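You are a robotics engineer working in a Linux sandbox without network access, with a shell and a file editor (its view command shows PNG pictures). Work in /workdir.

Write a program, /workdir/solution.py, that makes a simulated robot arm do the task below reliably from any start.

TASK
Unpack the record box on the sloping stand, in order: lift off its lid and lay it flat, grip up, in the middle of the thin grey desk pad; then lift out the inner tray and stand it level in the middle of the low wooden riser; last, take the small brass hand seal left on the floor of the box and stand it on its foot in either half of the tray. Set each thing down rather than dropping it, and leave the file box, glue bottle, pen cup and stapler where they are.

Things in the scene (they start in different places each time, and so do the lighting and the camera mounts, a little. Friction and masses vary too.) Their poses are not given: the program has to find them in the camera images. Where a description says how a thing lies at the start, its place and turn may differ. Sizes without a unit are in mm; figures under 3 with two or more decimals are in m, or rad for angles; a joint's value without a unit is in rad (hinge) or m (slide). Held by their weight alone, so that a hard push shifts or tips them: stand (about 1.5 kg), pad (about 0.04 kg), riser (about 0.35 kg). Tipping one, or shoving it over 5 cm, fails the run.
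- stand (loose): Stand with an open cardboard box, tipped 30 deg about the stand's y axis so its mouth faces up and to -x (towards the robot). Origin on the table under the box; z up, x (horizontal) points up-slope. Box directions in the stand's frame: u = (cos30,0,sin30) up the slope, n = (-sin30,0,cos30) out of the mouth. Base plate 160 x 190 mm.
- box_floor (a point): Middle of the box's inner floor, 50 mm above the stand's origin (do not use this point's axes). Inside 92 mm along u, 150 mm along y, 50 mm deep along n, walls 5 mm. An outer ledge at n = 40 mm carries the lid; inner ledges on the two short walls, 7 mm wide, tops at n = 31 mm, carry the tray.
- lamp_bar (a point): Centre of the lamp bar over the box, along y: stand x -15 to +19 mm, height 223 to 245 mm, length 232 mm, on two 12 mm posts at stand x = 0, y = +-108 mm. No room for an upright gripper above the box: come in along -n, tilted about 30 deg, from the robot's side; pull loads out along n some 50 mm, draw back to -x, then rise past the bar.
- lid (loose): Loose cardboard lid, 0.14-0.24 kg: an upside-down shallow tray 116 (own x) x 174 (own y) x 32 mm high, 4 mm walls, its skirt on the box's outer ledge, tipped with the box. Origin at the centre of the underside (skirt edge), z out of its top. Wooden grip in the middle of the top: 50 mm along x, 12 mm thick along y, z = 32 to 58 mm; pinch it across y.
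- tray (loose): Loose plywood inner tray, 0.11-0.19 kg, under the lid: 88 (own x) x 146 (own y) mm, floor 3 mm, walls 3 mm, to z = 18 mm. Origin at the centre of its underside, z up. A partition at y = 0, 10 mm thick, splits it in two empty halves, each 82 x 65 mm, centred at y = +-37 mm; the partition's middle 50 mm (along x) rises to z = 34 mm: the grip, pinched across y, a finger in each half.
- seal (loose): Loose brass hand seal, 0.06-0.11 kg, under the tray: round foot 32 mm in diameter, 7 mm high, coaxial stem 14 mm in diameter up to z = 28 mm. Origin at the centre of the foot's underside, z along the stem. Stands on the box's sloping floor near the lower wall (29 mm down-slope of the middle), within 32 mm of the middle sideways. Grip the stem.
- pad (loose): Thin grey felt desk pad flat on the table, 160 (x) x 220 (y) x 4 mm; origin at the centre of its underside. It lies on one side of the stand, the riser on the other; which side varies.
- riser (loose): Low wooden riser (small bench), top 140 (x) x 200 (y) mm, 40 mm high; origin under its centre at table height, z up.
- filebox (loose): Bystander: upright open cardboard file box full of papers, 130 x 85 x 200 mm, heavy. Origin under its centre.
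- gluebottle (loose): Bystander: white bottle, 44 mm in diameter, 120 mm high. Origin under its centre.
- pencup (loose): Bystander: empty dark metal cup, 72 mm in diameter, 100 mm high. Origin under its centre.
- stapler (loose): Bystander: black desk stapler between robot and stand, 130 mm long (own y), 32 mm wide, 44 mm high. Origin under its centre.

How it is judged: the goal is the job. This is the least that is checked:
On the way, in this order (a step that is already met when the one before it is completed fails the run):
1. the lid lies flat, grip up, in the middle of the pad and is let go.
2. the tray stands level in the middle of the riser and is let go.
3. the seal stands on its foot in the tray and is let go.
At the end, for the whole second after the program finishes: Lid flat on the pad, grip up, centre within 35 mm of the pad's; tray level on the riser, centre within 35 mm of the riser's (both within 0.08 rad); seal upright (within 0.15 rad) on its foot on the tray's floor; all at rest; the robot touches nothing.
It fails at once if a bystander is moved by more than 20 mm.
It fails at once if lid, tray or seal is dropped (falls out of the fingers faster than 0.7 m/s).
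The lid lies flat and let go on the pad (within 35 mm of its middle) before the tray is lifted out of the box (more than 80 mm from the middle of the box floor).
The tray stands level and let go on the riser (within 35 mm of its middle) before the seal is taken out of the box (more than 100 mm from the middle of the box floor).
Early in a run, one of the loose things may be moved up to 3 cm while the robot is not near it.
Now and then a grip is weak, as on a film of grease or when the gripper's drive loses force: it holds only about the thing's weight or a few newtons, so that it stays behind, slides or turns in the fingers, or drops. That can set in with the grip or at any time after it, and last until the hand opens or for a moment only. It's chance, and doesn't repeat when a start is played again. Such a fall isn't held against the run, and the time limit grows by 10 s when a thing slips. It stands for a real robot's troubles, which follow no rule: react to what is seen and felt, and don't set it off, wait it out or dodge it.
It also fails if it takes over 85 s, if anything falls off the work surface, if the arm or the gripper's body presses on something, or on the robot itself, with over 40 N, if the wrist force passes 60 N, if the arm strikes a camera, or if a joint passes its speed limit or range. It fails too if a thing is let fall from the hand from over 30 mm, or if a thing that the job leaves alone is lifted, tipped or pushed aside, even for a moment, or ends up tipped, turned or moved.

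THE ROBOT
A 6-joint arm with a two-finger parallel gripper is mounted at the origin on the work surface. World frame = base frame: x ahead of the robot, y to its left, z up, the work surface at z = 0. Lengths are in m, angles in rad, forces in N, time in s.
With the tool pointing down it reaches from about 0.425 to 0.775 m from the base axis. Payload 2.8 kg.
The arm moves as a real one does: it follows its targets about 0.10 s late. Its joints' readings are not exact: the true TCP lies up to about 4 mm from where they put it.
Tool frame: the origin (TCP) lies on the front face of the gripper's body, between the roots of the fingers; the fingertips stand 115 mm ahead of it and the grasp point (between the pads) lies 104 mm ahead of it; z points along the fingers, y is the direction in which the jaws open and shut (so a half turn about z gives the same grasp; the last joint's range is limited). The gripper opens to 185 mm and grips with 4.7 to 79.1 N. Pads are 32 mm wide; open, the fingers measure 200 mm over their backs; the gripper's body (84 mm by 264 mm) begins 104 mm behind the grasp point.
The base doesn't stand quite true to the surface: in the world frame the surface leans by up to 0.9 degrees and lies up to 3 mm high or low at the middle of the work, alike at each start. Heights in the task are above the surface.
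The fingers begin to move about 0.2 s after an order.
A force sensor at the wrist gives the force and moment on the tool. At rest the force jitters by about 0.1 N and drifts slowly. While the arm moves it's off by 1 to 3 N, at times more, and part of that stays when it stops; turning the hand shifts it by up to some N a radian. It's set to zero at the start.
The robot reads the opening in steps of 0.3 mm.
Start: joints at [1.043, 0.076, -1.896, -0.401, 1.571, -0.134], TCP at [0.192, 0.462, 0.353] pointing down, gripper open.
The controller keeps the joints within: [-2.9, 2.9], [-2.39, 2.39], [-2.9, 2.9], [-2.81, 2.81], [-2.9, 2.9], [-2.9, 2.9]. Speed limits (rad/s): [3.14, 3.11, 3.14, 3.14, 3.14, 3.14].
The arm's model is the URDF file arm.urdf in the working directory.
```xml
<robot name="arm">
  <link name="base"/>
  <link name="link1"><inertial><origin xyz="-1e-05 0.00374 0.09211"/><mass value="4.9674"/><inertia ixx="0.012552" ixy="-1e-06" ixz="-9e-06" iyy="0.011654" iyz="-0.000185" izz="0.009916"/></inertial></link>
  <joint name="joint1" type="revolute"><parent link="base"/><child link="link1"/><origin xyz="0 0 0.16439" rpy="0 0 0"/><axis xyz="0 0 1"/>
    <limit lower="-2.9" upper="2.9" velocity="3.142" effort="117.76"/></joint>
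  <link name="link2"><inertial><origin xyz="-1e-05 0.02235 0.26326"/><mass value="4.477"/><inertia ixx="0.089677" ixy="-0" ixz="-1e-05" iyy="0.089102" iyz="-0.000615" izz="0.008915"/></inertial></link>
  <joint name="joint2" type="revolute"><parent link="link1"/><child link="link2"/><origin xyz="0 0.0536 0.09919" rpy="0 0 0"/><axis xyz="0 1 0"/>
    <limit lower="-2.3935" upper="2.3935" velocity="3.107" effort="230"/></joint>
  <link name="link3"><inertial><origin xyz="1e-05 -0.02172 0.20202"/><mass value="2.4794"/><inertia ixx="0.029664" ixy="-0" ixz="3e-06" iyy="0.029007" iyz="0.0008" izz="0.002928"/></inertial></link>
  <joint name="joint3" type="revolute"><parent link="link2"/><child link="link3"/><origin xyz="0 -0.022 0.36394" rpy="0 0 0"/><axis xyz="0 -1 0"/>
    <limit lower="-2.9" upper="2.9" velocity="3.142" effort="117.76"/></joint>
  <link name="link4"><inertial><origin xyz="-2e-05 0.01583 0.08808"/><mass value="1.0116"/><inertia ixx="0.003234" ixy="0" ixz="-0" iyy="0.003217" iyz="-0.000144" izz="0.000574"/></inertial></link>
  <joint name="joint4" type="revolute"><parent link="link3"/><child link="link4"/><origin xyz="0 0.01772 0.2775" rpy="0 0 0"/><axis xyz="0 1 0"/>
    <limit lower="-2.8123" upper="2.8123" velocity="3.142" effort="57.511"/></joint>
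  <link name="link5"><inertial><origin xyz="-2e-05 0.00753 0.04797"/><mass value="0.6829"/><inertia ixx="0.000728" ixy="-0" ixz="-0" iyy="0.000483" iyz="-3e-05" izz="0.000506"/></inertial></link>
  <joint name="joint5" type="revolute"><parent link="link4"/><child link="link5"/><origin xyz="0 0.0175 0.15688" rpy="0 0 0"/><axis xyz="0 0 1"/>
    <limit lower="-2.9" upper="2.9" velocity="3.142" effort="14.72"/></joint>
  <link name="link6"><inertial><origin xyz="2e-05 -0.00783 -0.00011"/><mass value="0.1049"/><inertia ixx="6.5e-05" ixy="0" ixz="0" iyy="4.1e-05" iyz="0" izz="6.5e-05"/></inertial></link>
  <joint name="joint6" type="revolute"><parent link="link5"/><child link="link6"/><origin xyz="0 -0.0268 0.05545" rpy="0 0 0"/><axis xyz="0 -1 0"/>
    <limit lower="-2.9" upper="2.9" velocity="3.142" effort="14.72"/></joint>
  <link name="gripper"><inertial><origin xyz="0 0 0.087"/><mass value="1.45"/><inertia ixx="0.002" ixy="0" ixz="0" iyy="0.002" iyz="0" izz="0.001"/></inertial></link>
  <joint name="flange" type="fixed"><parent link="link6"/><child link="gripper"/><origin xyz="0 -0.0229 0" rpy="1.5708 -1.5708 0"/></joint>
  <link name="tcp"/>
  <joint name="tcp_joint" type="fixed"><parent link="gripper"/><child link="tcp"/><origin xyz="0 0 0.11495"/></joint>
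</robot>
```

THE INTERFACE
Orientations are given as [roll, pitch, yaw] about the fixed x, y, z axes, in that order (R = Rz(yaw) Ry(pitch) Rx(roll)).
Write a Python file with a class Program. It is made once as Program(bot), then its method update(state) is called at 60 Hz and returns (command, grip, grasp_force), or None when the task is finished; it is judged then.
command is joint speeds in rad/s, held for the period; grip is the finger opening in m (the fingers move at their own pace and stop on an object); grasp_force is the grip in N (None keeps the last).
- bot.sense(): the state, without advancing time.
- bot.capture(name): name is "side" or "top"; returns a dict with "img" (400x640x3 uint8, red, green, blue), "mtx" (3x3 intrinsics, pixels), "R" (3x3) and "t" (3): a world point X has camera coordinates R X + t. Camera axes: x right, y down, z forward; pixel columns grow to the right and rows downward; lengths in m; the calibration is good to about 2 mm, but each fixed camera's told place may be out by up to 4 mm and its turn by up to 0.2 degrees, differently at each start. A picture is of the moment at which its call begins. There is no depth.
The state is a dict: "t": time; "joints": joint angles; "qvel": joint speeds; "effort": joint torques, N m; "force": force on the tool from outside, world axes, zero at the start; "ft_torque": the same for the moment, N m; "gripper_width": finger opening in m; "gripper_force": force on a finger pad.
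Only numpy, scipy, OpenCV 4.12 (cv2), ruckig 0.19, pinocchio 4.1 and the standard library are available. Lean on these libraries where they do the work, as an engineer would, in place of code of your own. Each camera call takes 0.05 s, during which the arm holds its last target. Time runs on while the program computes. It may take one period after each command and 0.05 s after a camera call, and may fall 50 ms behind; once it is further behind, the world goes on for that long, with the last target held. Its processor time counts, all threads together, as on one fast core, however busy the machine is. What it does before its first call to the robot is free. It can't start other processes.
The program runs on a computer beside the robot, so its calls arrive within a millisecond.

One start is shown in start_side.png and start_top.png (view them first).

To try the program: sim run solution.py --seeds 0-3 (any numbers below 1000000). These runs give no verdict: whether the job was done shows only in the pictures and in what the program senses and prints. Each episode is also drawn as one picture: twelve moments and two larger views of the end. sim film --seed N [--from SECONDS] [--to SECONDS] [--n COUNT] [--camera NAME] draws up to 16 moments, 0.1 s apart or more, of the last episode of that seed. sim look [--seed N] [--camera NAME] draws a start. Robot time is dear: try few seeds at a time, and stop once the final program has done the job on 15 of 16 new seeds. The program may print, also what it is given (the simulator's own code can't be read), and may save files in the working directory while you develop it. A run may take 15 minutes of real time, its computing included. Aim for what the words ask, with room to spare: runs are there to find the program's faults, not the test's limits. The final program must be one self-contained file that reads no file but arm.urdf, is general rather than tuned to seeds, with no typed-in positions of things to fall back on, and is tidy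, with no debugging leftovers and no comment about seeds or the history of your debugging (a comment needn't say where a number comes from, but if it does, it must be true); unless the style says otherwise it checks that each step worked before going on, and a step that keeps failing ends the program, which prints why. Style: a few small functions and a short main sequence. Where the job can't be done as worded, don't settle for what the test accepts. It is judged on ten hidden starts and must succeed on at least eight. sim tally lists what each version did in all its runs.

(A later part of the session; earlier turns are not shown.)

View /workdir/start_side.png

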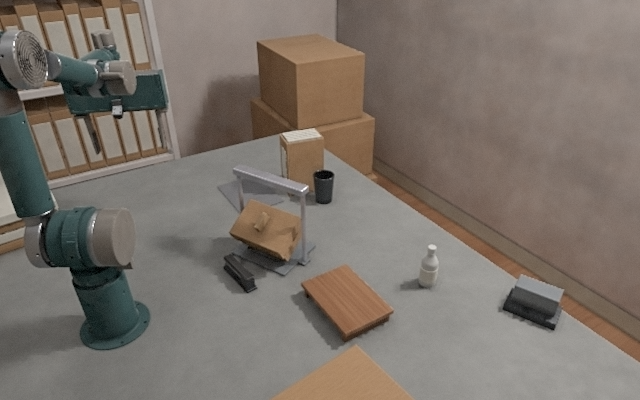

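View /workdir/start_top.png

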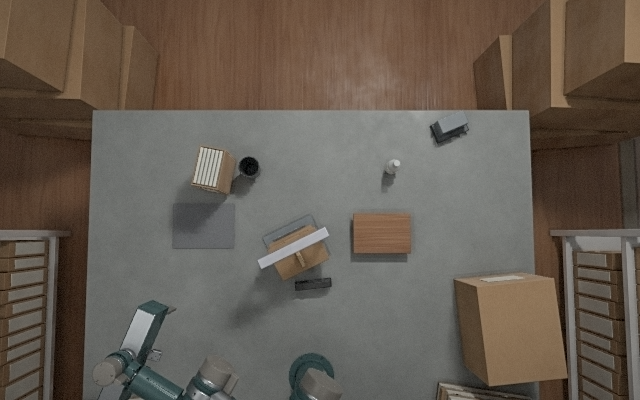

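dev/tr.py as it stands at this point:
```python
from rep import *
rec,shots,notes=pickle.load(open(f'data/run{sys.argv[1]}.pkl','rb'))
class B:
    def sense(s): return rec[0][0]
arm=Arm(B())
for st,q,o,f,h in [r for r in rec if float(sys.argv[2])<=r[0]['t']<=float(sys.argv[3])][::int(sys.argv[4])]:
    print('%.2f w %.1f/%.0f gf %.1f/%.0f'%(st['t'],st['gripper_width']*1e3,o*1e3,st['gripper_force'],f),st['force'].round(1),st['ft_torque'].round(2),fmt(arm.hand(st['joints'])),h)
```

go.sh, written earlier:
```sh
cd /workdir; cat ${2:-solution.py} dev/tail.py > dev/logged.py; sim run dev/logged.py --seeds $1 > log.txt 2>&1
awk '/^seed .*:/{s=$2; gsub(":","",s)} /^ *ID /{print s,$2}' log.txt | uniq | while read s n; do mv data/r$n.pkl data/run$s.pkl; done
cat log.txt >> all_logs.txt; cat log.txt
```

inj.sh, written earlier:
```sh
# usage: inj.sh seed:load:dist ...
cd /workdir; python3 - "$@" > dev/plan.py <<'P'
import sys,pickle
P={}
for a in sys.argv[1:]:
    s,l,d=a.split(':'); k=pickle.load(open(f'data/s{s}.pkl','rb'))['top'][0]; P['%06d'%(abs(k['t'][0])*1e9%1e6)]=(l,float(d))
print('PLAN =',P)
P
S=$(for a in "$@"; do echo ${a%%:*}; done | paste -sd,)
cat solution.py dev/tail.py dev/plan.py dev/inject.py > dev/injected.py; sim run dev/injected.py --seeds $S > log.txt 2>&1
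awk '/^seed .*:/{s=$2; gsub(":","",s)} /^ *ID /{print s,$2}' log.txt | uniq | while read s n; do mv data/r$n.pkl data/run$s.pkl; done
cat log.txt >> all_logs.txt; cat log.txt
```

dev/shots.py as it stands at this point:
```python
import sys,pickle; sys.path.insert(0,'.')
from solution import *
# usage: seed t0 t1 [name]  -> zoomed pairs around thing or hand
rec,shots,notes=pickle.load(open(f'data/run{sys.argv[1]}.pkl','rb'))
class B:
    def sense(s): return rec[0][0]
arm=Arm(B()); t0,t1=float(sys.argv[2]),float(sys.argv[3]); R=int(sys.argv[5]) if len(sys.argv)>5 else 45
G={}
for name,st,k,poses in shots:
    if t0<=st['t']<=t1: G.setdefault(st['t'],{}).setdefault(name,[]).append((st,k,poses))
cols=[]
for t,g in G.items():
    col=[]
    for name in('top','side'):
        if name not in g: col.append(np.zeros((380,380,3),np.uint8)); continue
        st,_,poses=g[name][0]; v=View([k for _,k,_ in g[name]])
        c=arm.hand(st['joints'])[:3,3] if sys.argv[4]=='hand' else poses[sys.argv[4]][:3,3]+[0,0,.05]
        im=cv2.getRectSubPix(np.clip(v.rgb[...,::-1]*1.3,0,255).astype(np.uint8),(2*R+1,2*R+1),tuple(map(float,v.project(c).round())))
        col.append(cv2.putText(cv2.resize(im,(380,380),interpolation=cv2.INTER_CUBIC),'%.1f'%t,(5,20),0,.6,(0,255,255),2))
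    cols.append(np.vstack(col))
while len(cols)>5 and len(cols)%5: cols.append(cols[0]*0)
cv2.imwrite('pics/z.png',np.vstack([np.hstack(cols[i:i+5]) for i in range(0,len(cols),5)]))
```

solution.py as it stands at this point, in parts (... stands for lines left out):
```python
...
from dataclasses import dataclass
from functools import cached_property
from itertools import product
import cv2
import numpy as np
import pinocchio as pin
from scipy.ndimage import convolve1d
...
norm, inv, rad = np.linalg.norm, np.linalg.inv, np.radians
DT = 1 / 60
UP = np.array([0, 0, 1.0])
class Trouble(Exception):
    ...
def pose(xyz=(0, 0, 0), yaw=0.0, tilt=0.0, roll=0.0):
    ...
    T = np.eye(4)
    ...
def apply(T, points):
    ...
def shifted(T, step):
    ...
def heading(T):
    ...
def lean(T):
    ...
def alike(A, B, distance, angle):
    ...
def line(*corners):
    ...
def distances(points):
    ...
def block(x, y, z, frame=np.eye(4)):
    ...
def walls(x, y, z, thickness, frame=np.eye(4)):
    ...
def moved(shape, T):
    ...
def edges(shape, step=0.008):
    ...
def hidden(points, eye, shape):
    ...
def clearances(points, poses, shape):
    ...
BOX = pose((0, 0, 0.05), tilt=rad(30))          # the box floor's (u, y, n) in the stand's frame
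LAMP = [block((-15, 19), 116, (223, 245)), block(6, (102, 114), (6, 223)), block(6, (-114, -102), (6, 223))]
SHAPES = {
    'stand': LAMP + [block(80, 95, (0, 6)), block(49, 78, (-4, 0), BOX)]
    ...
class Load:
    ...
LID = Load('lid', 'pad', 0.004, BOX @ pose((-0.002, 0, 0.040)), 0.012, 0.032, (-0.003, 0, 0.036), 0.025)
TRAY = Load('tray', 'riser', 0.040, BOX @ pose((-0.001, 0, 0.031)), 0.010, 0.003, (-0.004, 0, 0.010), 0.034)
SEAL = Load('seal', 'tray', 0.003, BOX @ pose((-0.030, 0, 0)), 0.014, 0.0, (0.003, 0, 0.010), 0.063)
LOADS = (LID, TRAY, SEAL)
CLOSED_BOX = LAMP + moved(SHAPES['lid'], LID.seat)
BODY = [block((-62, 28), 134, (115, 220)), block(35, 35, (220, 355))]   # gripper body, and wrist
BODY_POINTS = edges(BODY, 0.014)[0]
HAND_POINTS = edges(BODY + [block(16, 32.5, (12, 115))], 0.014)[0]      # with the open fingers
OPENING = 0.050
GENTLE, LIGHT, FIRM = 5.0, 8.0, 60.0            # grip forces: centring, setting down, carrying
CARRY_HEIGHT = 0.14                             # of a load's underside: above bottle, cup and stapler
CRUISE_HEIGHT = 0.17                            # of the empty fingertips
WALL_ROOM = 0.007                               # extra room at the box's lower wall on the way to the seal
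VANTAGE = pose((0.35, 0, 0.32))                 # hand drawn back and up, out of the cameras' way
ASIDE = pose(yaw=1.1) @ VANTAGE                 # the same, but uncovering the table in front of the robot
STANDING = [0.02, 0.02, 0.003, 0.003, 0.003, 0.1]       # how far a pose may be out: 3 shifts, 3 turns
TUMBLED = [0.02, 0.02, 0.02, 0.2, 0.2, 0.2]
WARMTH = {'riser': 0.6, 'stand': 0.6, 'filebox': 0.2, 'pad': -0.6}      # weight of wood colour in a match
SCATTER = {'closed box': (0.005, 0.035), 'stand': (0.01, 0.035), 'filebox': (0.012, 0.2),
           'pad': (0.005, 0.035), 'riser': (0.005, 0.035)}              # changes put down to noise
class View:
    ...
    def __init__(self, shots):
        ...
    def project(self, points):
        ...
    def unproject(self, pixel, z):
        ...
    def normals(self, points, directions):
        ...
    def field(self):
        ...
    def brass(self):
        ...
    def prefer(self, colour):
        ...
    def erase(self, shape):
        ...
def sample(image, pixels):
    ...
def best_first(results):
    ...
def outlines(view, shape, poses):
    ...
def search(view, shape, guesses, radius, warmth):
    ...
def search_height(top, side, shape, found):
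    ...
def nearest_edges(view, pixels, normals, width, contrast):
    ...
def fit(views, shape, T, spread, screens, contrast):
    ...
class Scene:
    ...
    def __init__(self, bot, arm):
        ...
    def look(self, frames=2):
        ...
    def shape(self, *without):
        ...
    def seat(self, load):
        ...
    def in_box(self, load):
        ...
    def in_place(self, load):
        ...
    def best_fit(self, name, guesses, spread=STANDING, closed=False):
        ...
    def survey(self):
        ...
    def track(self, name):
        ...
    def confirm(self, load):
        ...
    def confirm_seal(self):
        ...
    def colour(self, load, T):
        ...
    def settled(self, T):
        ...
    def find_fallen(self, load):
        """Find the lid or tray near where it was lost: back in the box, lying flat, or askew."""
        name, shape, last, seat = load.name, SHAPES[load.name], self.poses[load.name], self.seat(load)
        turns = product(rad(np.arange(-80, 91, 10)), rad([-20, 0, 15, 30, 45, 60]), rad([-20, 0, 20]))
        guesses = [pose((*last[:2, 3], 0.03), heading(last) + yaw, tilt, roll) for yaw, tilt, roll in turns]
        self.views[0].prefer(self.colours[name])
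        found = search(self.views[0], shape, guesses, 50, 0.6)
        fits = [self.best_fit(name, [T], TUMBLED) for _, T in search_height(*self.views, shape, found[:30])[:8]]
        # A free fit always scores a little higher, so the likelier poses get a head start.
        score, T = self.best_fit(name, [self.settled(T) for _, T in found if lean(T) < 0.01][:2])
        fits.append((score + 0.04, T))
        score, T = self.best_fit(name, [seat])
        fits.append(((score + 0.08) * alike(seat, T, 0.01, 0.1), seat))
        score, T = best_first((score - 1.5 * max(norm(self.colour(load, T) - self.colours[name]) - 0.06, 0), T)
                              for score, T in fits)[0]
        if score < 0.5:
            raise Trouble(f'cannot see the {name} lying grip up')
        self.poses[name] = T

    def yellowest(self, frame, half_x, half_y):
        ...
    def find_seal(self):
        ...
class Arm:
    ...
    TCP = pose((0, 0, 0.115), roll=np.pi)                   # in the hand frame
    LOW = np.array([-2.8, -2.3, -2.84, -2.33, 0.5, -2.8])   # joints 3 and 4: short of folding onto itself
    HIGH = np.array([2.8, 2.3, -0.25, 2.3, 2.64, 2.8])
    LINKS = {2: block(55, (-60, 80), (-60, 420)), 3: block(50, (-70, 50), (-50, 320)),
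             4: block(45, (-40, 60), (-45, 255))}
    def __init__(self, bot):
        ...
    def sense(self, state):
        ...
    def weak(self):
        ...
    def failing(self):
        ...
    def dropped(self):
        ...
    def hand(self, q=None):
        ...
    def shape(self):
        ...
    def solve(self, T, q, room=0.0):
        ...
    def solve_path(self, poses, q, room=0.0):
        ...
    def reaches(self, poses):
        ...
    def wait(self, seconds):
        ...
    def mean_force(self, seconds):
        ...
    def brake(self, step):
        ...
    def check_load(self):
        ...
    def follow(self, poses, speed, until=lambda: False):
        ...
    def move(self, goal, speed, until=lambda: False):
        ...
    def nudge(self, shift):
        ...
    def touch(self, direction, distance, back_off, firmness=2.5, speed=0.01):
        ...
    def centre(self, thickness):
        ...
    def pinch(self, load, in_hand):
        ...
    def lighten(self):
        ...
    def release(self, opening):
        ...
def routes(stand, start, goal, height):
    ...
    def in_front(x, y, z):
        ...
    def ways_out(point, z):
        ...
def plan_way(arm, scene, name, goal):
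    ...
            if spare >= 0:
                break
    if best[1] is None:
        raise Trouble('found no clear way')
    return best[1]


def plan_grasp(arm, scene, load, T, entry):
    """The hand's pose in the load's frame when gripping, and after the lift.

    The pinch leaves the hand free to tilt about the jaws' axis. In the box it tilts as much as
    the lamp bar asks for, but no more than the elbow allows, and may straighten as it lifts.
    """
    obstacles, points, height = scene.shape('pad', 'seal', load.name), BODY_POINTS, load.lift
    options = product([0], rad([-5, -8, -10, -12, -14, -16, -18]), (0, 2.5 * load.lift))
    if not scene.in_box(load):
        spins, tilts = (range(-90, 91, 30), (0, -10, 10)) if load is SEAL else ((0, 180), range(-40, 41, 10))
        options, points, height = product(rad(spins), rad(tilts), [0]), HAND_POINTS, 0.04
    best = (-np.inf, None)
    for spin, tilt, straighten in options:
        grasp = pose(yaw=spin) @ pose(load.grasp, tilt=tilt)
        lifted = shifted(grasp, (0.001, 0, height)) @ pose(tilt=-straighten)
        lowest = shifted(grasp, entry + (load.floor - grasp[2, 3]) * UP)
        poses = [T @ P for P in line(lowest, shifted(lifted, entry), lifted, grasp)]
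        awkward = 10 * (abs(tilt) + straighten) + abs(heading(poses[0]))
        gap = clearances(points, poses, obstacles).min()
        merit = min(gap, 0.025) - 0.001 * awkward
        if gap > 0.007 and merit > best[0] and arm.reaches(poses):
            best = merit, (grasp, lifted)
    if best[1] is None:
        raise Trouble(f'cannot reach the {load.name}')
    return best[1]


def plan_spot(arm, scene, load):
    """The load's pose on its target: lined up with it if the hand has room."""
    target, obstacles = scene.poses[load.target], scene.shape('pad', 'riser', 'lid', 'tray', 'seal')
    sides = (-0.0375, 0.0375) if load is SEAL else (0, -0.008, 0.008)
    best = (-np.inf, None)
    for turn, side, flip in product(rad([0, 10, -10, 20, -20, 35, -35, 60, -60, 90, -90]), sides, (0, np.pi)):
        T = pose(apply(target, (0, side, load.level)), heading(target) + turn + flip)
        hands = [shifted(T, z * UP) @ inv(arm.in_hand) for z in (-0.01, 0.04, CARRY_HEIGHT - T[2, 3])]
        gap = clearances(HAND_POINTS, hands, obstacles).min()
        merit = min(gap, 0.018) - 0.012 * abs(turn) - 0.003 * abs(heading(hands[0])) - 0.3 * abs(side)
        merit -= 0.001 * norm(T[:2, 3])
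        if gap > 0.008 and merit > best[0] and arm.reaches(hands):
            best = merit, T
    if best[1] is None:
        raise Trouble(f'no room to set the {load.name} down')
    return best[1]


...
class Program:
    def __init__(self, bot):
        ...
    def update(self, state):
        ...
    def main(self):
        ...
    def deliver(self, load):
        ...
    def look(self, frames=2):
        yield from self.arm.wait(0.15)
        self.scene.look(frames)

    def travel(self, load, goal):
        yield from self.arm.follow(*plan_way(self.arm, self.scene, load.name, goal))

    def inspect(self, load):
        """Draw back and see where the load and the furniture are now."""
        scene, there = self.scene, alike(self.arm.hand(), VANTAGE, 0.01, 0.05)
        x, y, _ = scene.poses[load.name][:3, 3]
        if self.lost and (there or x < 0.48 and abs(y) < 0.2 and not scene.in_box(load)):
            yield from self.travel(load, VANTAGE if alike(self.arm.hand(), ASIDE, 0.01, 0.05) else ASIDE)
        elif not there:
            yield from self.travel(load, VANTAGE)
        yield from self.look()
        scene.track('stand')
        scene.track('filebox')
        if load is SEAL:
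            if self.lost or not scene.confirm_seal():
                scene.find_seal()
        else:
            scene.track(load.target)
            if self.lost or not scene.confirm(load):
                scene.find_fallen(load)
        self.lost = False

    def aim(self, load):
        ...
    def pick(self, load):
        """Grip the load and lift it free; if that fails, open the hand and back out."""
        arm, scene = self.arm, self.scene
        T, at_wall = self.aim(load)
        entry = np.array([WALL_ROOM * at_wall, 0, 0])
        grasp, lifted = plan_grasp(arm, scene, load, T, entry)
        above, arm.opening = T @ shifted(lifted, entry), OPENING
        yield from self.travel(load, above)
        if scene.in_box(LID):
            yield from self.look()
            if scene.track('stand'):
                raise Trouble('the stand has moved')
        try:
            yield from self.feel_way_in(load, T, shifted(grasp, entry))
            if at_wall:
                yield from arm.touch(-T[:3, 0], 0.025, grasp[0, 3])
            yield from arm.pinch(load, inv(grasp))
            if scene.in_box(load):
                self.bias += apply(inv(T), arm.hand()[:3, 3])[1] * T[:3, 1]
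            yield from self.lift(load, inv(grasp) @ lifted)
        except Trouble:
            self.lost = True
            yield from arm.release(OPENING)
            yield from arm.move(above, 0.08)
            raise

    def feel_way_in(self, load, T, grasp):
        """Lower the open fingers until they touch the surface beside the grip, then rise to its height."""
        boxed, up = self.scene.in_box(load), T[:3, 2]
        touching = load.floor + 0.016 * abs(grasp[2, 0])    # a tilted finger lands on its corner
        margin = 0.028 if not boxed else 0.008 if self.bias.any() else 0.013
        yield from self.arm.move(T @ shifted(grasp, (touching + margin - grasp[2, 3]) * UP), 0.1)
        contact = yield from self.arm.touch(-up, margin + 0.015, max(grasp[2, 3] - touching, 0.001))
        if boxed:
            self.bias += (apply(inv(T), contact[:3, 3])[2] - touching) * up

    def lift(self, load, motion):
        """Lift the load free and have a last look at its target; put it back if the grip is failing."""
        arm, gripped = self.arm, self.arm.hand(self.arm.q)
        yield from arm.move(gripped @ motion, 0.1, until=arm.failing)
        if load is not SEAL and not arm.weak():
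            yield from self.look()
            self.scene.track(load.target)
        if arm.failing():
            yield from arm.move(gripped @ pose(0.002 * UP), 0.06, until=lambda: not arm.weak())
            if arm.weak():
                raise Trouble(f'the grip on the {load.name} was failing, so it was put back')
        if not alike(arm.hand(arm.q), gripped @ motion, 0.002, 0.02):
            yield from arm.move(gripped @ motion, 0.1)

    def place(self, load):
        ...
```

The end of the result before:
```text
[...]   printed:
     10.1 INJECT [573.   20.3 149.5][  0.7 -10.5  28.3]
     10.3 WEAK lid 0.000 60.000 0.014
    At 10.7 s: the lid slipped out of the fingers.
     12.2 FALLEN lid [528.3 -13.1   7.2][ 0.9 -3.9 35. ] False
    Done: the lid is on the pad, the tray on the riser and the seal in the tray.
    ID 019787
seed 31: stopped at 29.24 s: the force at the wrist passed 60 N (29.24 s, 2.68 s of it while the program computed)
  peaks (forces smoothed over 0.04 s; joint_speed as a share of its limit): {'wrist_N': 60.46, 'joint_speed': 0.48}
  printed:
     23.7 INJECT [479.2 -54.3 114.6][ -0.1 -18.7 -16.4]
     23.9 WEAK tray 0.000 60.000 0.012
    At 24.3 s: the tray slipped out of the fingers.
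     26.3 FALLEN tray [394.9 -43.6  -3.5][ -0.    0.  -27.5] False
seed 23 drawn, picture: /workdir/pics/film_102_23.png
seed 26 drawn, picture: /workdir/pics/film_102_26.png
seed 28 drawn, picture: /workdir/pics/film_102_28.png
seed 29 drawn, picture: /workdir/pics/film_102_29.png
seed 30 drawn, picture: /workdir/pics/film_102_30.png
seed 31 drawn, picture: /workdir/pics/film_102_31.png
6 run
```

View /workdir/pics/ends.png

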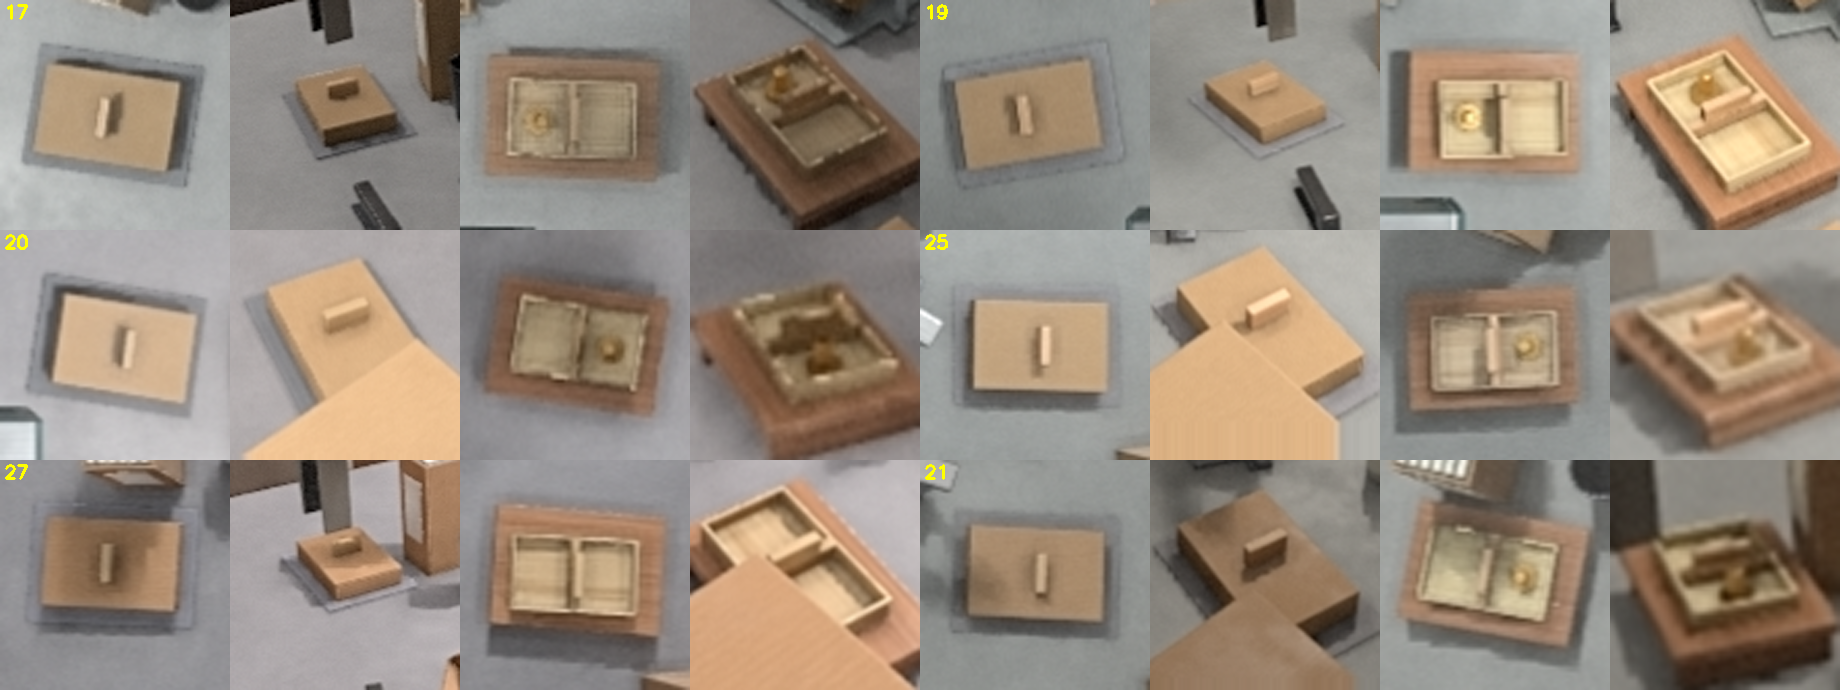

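```bash
cd /workdir; awk '/^seed 31:/{f=1} /^seed 23 drawn/{f=0} f' log.txt | tail -24 | grep -v colour;  awk '/^seed 28:/{f=1} /^seed 29:/{f=0} f' log.txt | grep -E "yellow" | sed -n 2,6p; awk '/^seed 29:/{f=1} /^seed 23:/{f=0} f' log.txt | grep -E "grasp|touch" | sed -n 2,7p; python3 dev/tr.py 29 21.9 22.9 5; python3 dev/tr.py 26 32 33 5; python3 dev/shots.py 23 12 13 stand 70; cp pics/z.png pics/a.png;  python3 dev/shots.py 28 45 46 stand 70; cp pics/z.png pics/b.png; python3 dev/shots.py 26 29 30 stand 70; cp pics/z.png pics/c.png; python3 dev/shots.py 29 14 15 stand 80; python3 -c "
import cv2,numpy as np
L=[cv2.imread(f'pics/{n}.png') for n in 'abcz']
e=cv2.imread('pics/film_102_31.png')[675:]
cv2.imwrite('pics/z.png',np.vstack([np.hstack(L),cv2.resize(e,(1520,int(e.shape[0]*1520/1200)))]))"
```

View /workdir/pics/z.png

```text
     26.3 fit filebox S 0.722 [723.6 342.6   2. ][-0.2  0.1  8.1]
     26.3 fit riser S 0.798 [ 531.3 -420.4   -5.6][0.  0.1 2.1]
     26.3 fit tray T 0.446 [399.  -44.1  27. ][ 19.1   0.5 -27.4]
     26.3 fit tray T 0.372 [402.2 -44.9  42.2][ -4.5  -0.1 -29.1]
     26.3 fit tray T 0.436 [399.3 -38.3  32.1][  1.2   0.7 -28.2]
     26.3 fit tray T 0.501 [403.2 -47.8  69.1][-22.7   4.5 -29. ]
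     26.3 fit tray T 0.401 [396.5 -38.3  15. ][ 11.4  13.  -28.3]
     26.3 fit tray T 0.402 [398.  -40.9  24.4][ 16.4   5.9 -30. ]
     26.3 fit tray T 0.383 [404.5 -45.1  23.2][ 19.3  -0.  -33. ]
     26.3 fit tray T 0.388 [403.6 -47.3  71.2][-24.   -6.3 -29. ]
     26.3 fit tray S 0.482 [394.9 -43.6  -3.5][ -0.    0.  -27.5]
     26.3 fit tray S 0.595 [525.2 -67.8  74.4][  0.2 -30.  -15.7]
     26.3 FALLEN tray [394.9 -43.6  -3.5][ -0.    0.  -27.5] False
     26.3 grasp [-4.  0. 10.][ 0. -0.  0.] [-3.  0. 50.][ 0. -0.  0.]
     45.6 yellow 0.193 [458.2 128.4  35.4][  0.1 -29.8  11.1]
     45.6 yellow 0.287 [566.4 359.5  48.1][ 0.  -0.   2.7]
     45.6 yellow 0.278 [571.4 361.7  41.4][ 0.  -0.   2.7]
     45.6 yellow 0.331 [ 466.3 -396.2   37.9][  0.    0.  -10.7]
     45.6 yellow 0.882 [165.  118.8   0.2][ 0.  -0.  11.1]
      8.0 touch [ 0.4 -0.3 -0.9] 10.446 [0. 0. 0.]
     14.8 grasp [-3.  0. 36.][ -0. -10.   0.] [-2.  0. 76.][ -0. -10.   0.]
     21.2 touch [-0.3  0.2 -0.9] 25.318 [-1.25   1.485  3.317]
     25.4 grasp [-3.  0. 36.][ -0. -10.   0.] [-2.  0. 76.][ -0. -10.   0.]
     31.9 touch [-0.3  0.2 -0.9] 26.036 [-1.25   1.485  3.317]
     40.9 touch [-0. -0. -1.] 12.436 [-1.25   1.485  3.317]
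21.91 w 11.9/0 gf 61.1/60 [-0.4 -1.8  6.8] [ 0.14 -0.61 -0.13] [313.4 -55.   60.4][ -0.9  13.3 -40.2] 
21.99 w 11.9/0 gf 61.1/60 [-0.3 -1.8  6.9] [ 0.16 -0.59 -0.14] [313.4 -55.   60.4][ -0.9  13.3 -40.2] 
22.07 w 11.9/0 gf 61.1/60 [-0.4 -1.7  6.9] [ 0.16 -0.61 -0.11] [313.4 -55.   60.4][ -0.9  13.3 -40.2] 
22.16 w 11.9/0 gf 61.1/60 [-0.3 -1.9  6.8] [ 0.17 -0.6  -0.14] [313.4 -55.   60.4][ -0.9  13.3 -40.2] lid
22.24 w 11.9/0 gf 61.1/60 [ 0.4 -1.9  6.6] [ 0.12 -0.71 -0.16] [313.4 -55.   60.4][ -0.9  13.3 -40.2] lid
22.32 w 11.9/0 gf 60.9/60 [ 1.4 -1.8  2.2] [-0.07 -1.07 -0.15] [313.2 -54.9  60.8][ -0.9  13.4 -40.2] lid
22.41 w 11.9/0 gf 60.7/60 [-1.2 -0.5 -2.4] [-0.25 -0.33 -0.04] [312.4 -54.5  62.7][ -1.   13.8 -40.2] lid
22.49 w 11.9/0 gf 60.7/60 [-0.9 -1.2 -1.9] [-0.26 -0.37 -0.04] [314.4 -55.8  68.4][ -1.   13.8 -40.2] lid
22.57 w 11.9/0 gf 60.7/60 [-1.7 -1.7 -2.8] [-0.28 -0.4  -0.04] [318.  -58.2  76.2][ -1.   13.6 -40.1] lid
22.66 w 11.9/0 gf 60.8/60 [ -1.   -0.8 -15.6] [-0.39 -0.34 -0.02] [320.9 -60.3  83.9][ -1.   13.6 -40.1] lid
22.74 w 11.9/0 gf 60.8/60 [-1.  -2.3 -7.1] [-0.59 -0.46  0.01] [323.1 -62.2  88.8][ -1.   13.4 -40.1] lid
22.82 w 11.9/50 gf 60.8/60 [ -2.8  -0.8 -11.3] [-0.35  0.15  0.05] [323.2 -62.5  88.8][ -1.   13.4 -40.1] 
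32.01 w 50.0/50 gf 0.0/60 [ 1.2  2.6 -0.7] [-0.03 -0.    0.01] [384.7 -50.6  98.8][-0.1 -0.3 17.2] 
32.09 w 50.0/50 gf 0.0/60 [-0.2  0.2 -0.9] [-0.04 -0.04 -0.  ] [384.5 -50.5  80. ][-0.1 -0.2 17.2] 
32.17 w 50.0/50 gf 0.0/60 [-0.6  0.  -2.1] [-0.01 -0.02  0.01] [382.7 -49.9  63.4][ 0.1  0.1 17.2] 
32.26 w 50.0/50 gf 0.0/60 [-1.   0.8 -3.1] [-0.    0.    0.01] [380.7 -49.3  53.5][ 0.3  0.4 17.3] 
32.34 w 50.0/50 gf 0.0/60 [-0.   0.3 -1.2] [-0.03  0.    0.01] [381.2 -49.5  51.8][ 0.2  0.2 17.3] 
32.42 w 50.0/50 gf 0.0/60 [ 0.1 -0.  -0.5] [-0.02 -0.02 -0.01] [382.3 -49.8  52.9][ 0.1 -0.  17.3] 
32.51 w 50.0/50 gf 0.0/60 [-0.4  0.   0.1] [-0.01 -0.01  0.01] [383.1 -50.1  53.8][-0.1 -0.3 17.4] 
32.59 w 50.0/50 gf 0.0/60 [-0.6 -0.3  1.1] [-0.02 -0.03 -0.01] [384.3 -50.4  52.5][-0.3 -0.6 17.4] 
32.67 w 50.0/50 gf 0.0/60 [0.3 0.3 0.4] [-0.03 -0.02  0.  ] [383.8 -50.3  46.4][-0.3 -0.5 17.4] 
32.76 w 50.0/50 gf 15.4/60 [-5.4 -1.  29.9] [0.64 1.44 0.13] [382.5 -49.8  39.5][-0.2 -0.4 17.4] 
32.84 w 50.0/50 gf 19.3/60 [-6.3 -3.  40.4] [0.4  2.09 0.25] [385.1 -50.5  38.9][-0.4 -0.7 17.5] 
32.92 w 50.0/50 gf 17.0/60 [-6.2 -3.5 35.2] [0.1  1.95 0.25] [385.2 -50.6  38.9][-0.4 -0.8 17.5]
```

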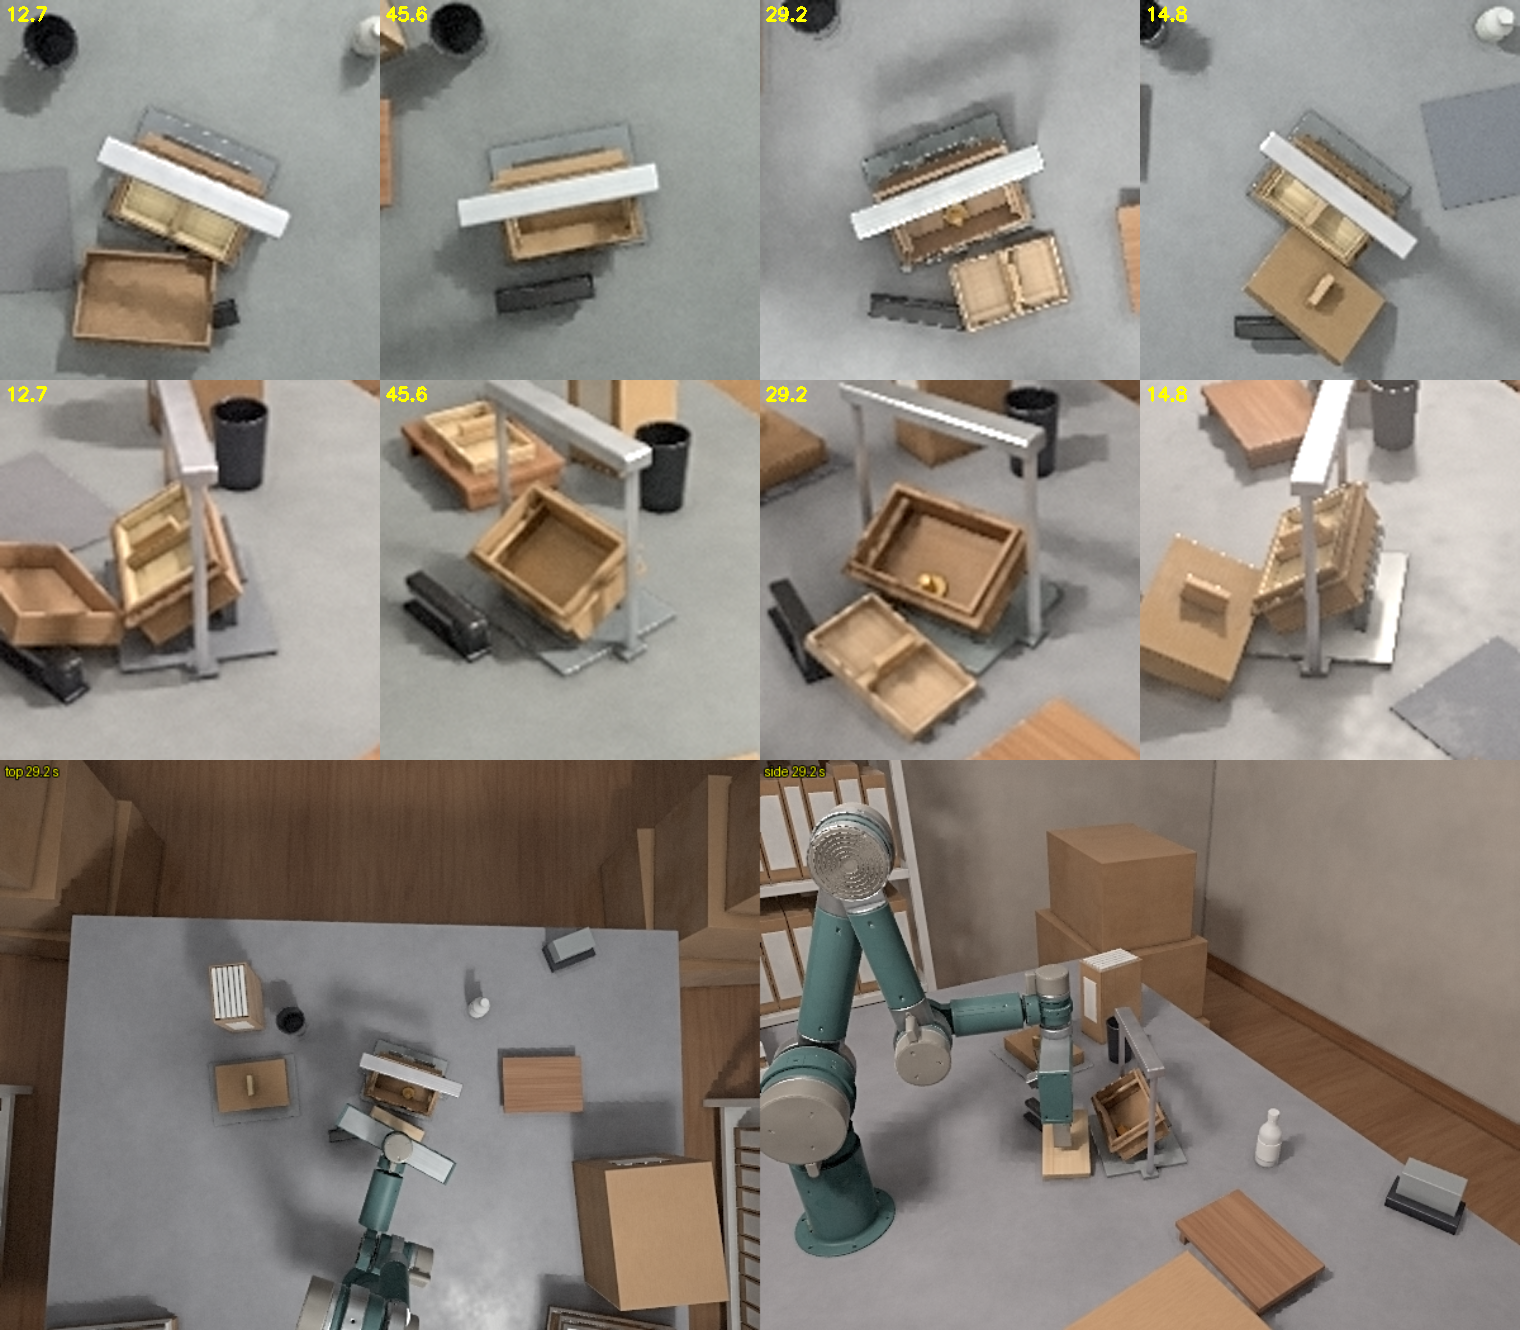

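```bash
cd /workdir; awk '/^seed 23:/{f=1} /^seed 30:/{f=0} f' log.txt | grep "fit lid" | awk '{if($5>m[$1])m[$1]=$5} END{for(k in m)printf "%s:%s ",k,m[k]; print ""}'; awk '/^seed 29:/{f=1} /^seed 23:/{f=0} /^seed 30:/{f=1} /^seed 31:/{f=0} f' log.txt | grep "fit lid" | awk '{if($5>m[$1])m[$1]=$5} END{for(k in m)printf "%s:%s ",k,m[k]; print ""}'
python3 - <<'E'
s=open('solution.py').read()
def rep(a,b):
    global s
    assert s.count(a)==1,(s.count(a),a); s=s.replace(a,b)
rep("        if score < 0.5:\n            raise Trouble(f'cannot see","        if score < (0.66 if load is LID else 0.55):     # the tray's thin walls never score as high\n            raise Trouble(f'cannot see")
a=s.index("def plan_grasp"); b=s.index("def plan_spot")
s=s[:a]+'''def boxed_grasps(load, at_wall):
    """Ways to take a load from the box, as hand poses in its frame: (above, entry, grasp, lifted).

    The pinch leaves the hand free to tilt about the jaws' axis, so it can lean less than the box
    does, and straighten further as it lifts, where the elbow would otherwise fold too far.
    """
    room = (WALL_ROOM * at_wall, 0, 0)
    for tilt, straighten in product(rad([-5, -8, -10, -12, -14, -16, -18]), (0, 2.5 * load.lift)):
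        grasp = pose(load.grasp, tilt=tilt)
        lifted = shifted(grasp, (0.001, 0, load.lift)) @ pose(tilt=-straighten)
        yield shifted(lifted, room), shifted(grasp, room), grasp, lifted


def loose_grasps(load, T, stand):
    """The same for a load lying anywhere else. It is never lifted towards the overhanging box."""
    away = T[:3, 2] - max(T[:3, 2] @ stand[:3, 0], 0) * stand[:3, 0]
    spins, tilts = (range(-90, 91, 30), (0, -10, 10)) if load is SEAL else ((0, 180), range(-40, 41, 10))
    for spin, tilt in product(rad(spins), rad(tilts)):
        grasp = pose(yaw=spin) @ pose(load.grasp, tilt=tilt)
        yield shifted(grasp, 0.04 * UP), grasp, grasp, shifted(grasp, 0.04 * away @ T[:3, :3])


def plan_grasp(arm, scene, load, T, at_wall):
    """The reachable grasp that has the most room and is the least awkward."""
    obstacles, best = scene.shape('pad', 'seal', load.name), (-np.inf, None)
    if scene.in_box(load):
        options, points = boxed_grasps(load, at_wall), BODY_POINTS
    else:
        options, points = loose_grasps(load, T, scene.poses['stand']), HAND_POINTS
    for above, entry, grasp, lifted in options:
        lowest = shifted(entry, (load.floor - entry[2, 3]) * UP)
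        poses = [T @ P for P in line(above, lowest, grasp, lifted)]
        gap = clearances(points, poses, obstacles).min()
        merit = min(gap, 0.025) - 0.01 * lean(lifted) - 0.001 * abs(heading(poses[0]))
        if gap > 0.007 and merit > best[0] and arm.reaches(poses):
            best = merit, (above, entry, grasp, lifted)
    if best[1] is None:
        raise Trouble(f'cannot reach the {load.name}')
    return best[1]


'''+s[b:]
a=s.index("    def inspect(self"); b=s.index("        yield from self.look()\n        scene.track('stand')")
s=s[:a]+'''    def vantage(self, load):
        """Where to look from: aside if a lost load may lie under the usual place, or was not seen from it."""
        hand, (x, y, _) = self.arm.hand(), self.scene.poses[load.name][:3, 3]
        covered = x < 0.48 and abs(y) < 0.2 and not self.scene.in_box(load) and not alike(hand, ASIDE, 0.01, 0.05)
        return ASIDE if self.lost and (covered or alike(hand, VANTAGE, 0.01, 0.05)) else VANTAGE

    def inspect(self, load):
        """Draw back and see where the load and the furniture are now."""
        scene, vantage = self.scene, self.vantage(load)
        if not alike(self.arm.hand(), vantage, 0.01, 0.05):
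            yield from self.travel(load, vantage)
'''+s[b:]
rep("""        entry = np.array([WALL_ROOM * at_wall, 0, 0])
        grasp, lifted = plan_grasp(arm, scene, load, T, entry)
        above, arm.opening = T @ shifted(lifted, entry), OPENING
        yield from self.travel(load, above)
""","""        above, entry, grasp, lifted = plan_grasp(arm, scene, load, T, at_wall)
        arm.opening = OPENING
        yield from self.travel(load, T @ above)
""")
rep("self.feel_way_in(load, T, shifted(grasp, entry))","self.feel_way_in(load, T, entry)")
rep("arm.move(above, 0.08)","arm.move(T @ above, 0.08)")
rep("""        margin = 0.028 if not boxed else 0.008 if self.bias.any() else 0.013
        yield from self.arm.move(T @ shifted(grasp, (touching + margin - grasp[2, 3]) * UP), 0.1)
        contact = yield from self.arm.touch(-up, margin + 0.015, max(grasp[2, 3] - touching, 0.001))
""","""        if boxed:       # its height is known well enough to cover most of the way quickly
            margin = 0.008 if self.bias.any() else 0.013
            yield from self.arm.move(T @ shifted(grasp, (touching + margin - grasp[2, 3]) * UP), 0.1)
        contact = yield from self.arm.touch(-up, 0.025 if boxed else 0.06, max(grasp[2, 3] - touching, 0.001))
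""")
rep("""        yield from arm.move(gripped @ motion, 0.1, until=arm.failing)
""","""        try:
            yield from arm.move(gripped @ motion, 0.1, until=arm.failing)
        except Trouble:
            if not arm.dropped():
                arm.lighten()
                yield from arm.move(gripped, 0.04)
            raise
""")
rep("put it back if the grip is failing.","put it back if it snags or the grip fails.")
open('solution.py','w').write(s)
E
sed 's/\[-5, -8, -10, -12, -14, -16, -18\]/[-18] if load is SEAL else [-10]/' solution.py > dev/steep.py
sh dev/go.sh 11 dev/steep.py | grep -E "^seed|peaks|grasp|At |Done|Giv|touch"; python3 dev/tr.py 11 34 40 20
sh dev/inj.sh 26:tray:0.09 29:lid:0.09 31:tray:0.045 33:seal:0.2 34:tray:0.2 | grep -v -E "fit |touch|colour|yellow|spot|inplace|NUDG|grasp|drawn"
```

```text
33.7:0.602 44.3:0.633 12.7:0.660 23.2:0.631 55.1:0.668 
14.8:0.851 43.9:0.844 28.2:0.749 25.4:0.865 12.2:0.852 
seed 11: ran (49.97 s, 2.28 s of it while the program computed)
  peaks (forces smoothed over 0.04 s; joint_speed as a share of its limit): {'wrist_N': 11.01, 'joint_speed': 0.48}
      3.4 grasp [-2.  0. 61.][ 0. 10.  0.] [-3.  0. 36.][ 0. 10.  0.] [-3.  0. 36.][ 0. 10.  0.] [-2.  0. 61.][ 0. 10.  0.]
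      8.1 touch [ 0.5 -0.  -0.9] 13.278 [0. 0. 0.]
     14.9 touch [-0. -0. -1.] 10.937 [-0.502  0.156  0.886]
     18.0 grasp [-3.  0. 44.][ 0. 10.  0.] [-4.  0. 10.][ 0. 10.  0.] [-4.  0. 10.][ 0. 10.  0.] [-3.  0. 44.][ 0. 10.  0.]
     22.3 touch [ 0.5 -0.  -0.9] 8.826 [-0.502  0.156  0.886]
     29.6 touch [-0. -0. -1.] 9.325 [-0.438  0.073  0.765]
     32.4 grasp [11.  0. 73.][ 0. 18.  0.] [10.  0. 10.][ 0. 18.  0.] [ 3.  0. 10.][ 0. 18.  0.] [ 4.  0. 73.][ 0. 18.  0.]
     36.7 touch [ 0.5 -0.  -0.9] 8.433 [-0.438  0.073  0.765]
     38.3 touch [-0.9  0.1 -0.5] 11.171 [-0.494  0.076  0.864]
     45.9 touch [-0. -0. -1.] 14.574 [-0.477  0.377  0.864]
    Done: the lid is on the pad, the tray on the riser and the seal in the tray.
seed 11 drawn, picture: /workdir/pics/film_103_11.png
34.01 w 50.0/50 gf 0.0/8 [-0.9 -0.1  0. ] [-0.    0.19 -0.  ] [397.4 114.8 115.2][  0.3 -10.5  -3.2] 
34.34 w 50.0/50 gf 0.0/8 [-0.9  0.1 -0.3] [-0.01  0.29 -0.  ] [405.4 112.7 105.5][  0.2 -12.   -3.2] 
34.67 w 50.0/50 gf 0.0/8 [-1.7  1.2 -0.6] [-0.01  0.32  0.02] [413.6 110.1  86.8][  0.  -11.9  -3.3] 
35.01 w 50.0/50 gf 0.0/8 [ 0.6  0.  -0.6] [0.01 0.24 0.01] [428.5 108.6  57.7][ -0.1 -11.8  -3.3] 
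35.34 w 50.0/50 gf 0.0/8 [-0.6 -0.1 -0.3] [-0.01  0.28  0.  ] [433.4 108.4  53.6][ -0.  -12.   -3.3] 
35.67 w 50.0/50 gf 0.0/8 [-0.5  0.5  0. ] [-0.01  0.28  0.  ] [435.4 108.6  52. ][  0.  -12.1  -3.3] 
36.01 w 50.0/50 gf 0.0/8 [-0.4 -0.1 -0.2] [-0.    0.25  0.01] [436.9 108.5  48.7][  0.  -12.1  -3.3] 
36.34 w 50.0/50 gf 4.2/8 [-5.5 -0.5  6.9] [-0.05  1.    0.03] [438.3 108.5  46.4][  0.  -12.1  -3.3] 
36.67 w 50.0/50 gf 0.0/8 [-0.6 -0.5  0.4] [-0.    0.29 -0.  ] [438.3 108.5  51.9][  0.1 -12.4  -3.3] 
37.01 w 50.0/50 gf 0.0/8 [-0.8 -0.1 -0.5] [-0.01  0.25  0.02] [435.6 108.2  51.3][  0.1 -12.1  -3.3] 
37.34 w 50.0/50 gf 0.0/8 [-0.3  0.3  0.1] [-0.    0.28 -0.02] [432.5 108.2  49.9][  0.1 -12.1  -3.4] 
37.67 w 50.0/50 gf 0.0/8 [-0.5  0.4 -0.4] [0.   0.28 0.01] [429.4 109.1  47.8][  0.1 -12.   -3.3] 
38.01 w 50.0/50 gf 2.5/8 [4.1 0.6 2.1] [ 0.09 -0.95  0.01] [428.  109.3  47.1][  0.1 -12.2  -3.3] 
38.34 w 50.0/0 gf 0.8/5 [0.1 0.2 2.1] [-0.04  0.06 -0.  ] [427.9 109.3  46.8][  0.  -11.8  -3.3] 
38.67 w 23.5/0 gf 0.0/5 [-0.4  0.1 -0.1] [-0.01  0.26 -0.  ] [429.6 109.5  47.9][  0.  -12.   -3.3] 
39.01 w 12.9/0 gf 62.8/60 [-5.5 -0.9  5.4] [-0.26  1.18 -0.06] [430.1 109.1  48.4][ -0.  -12.   -3.2] 
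39.34 w 12.9/0 gf 62.7/60 [-5.2 -0.3  4.5] [-0.17  1.17 -0.04] [430.1 109.1  48.4][ -0.  -12.   -3.2] seal
39.67 w 12.9/0 gf 62.1/60 [-1.4  0.3 -0.1] [ 0.01  0.33 -0.  ] [424.4 108.4  66. ][  0.  -12.3  -3.3] seal
seed 26: ran (67.38 s, 4.29 s of it while the program computed)
  peaks (forces smoothed over 0.04 s; joint_speed as a share of its limit): {'wrist_N': 11.25, 'joint_speed': 0.48}
  printed:
     27.0 INJECT [409.1  -6.4 133.5][ 0.5 -4.7 21.7]
     27.2 WEAK tray 0.000 60.000 0.012
    At 27.6 s: the tray slipped out of the fingers.
     29.7 FALLEN tray [384.1 -47.5  29. ][19.2 -2.3 15.3] False
    The grip on the tray is weak: gripping again.
    The grip on the tray is weak: gripping again.
    Done: the lid is on the pad, the tray on the riser and the seal in the tray.
    ID 429281
seed 29: ran (71.73 s, 4.81 s of it while the program computed)
  peaks (forces smoothed over 0.04 s; joint_speed as a share of its limit): {'wrist_N': 9.44, 'joint_speed': 0.48}
  printed:
     12.2 INJECT [369.   -3.7 168.5][ -0.3   3.3 -38.4]
     12.4 WEAK lid 0.000 60.000 0.014
    At 12.8 s: the lid slipped out of the fingers.
     15.0 FALLEN lid [308.3 -43.5  23.9][ -1.3  22.6 -40.3] False
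    The grip on the tray is weak: gripping again.
    The grip on the tray is weak: gripping again.
     45.5 WEAK tray 41.817 60.000 0.010
    Done: the lid is on the pad, the tray on the riser and the seal in the tray.
    ID 494002
seed 31: ran (40.1 s, 7.78 s of it while the program computed)
  peaks (forces smoothed over 0.04 s; joint_speed as a share of its limit): {'wrist_N': 8.47, 'joint_speed': 0.48}
  printed:
     24.5 INJECT [479.3 -54.2 114.6][ -0.1 -18.7 -16.4]
     24.7 WEAK tray 0.000 60.000 0.012
    At 25.1 s: the tray slipped out of the fingers.
    At 27.1 s: cannot see the tray lying grip up.
    At 29.6 s: cannot see the tray lying grip up.
    At 32.0 s: cannot see the tray lying grip up.
    At 34.6 s: cannot see the tray lying grip up.
    At 37.2 s: cannot see the tray lying grip up.
    Giving up: could not get the tray onto the riser: cannot see the tray lying grip up.
    ID 915114
seed 33: ran (93.4 s, 4.37 s of it while the program computed)
  peaks (forces smoothed over 0.04 s; joint_speed as a share of its limit): {'wrist_N': 23.7, 'joint_speed': 0.48}
  printed:
    The grip on the lid is weak: gripping again.
     45.5 INJECT [365.8  68.6 148.6][ -0.3  14.3 -22.6]
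     45.8 WEAK seal 0.000 60.000 0.015
    At 46.1 s: the seal slipped out of the fingers.
    At 55.2 s: the hand ran into something.
    At 64.4 s: the hand ran into something.
    At 73.6 s: the hand ran into something.
    At 82.7 s: the hand ran into something.
    ID 646044
    At 92.0 s: the hand ran into something.
    Giving up: could not get the seal onto the tray: the hand ran into something.
    ID 646044
seed 34: ran (48.86 s, 4.34 s of it while the program computed)
  peaks (forces smoothed over 0.04 s; joint_speed as a share of its limit): {'wrist_N': 11.69, 'joint_speed': 0.48}
  printed:
     25.2 INJECT [423.1 -42.3 147.6][0.2 5.4 6.7]
     25.4 WEAK tray 0.000 60.000 0.012
    At 25.8 s: the tray slipped out of the fingers.
     27.4 FALLEN tray [ 430.1 -163.7    0.3][0.  0.  4.1] False
    At 44.6 s: cannot see the seal.
    At 45.1 s: cannot see the seal.
    At 45.7 s: cannot see the seal.
    At 46.1 s: cannot see the seal.
    At 46.6 s: cannot see the seal.
    At 47.1 s: cannot see the seal.
    Giving up: could not get the seal onto the tray: cannot see the seal.
    ID 902579
5 run
```

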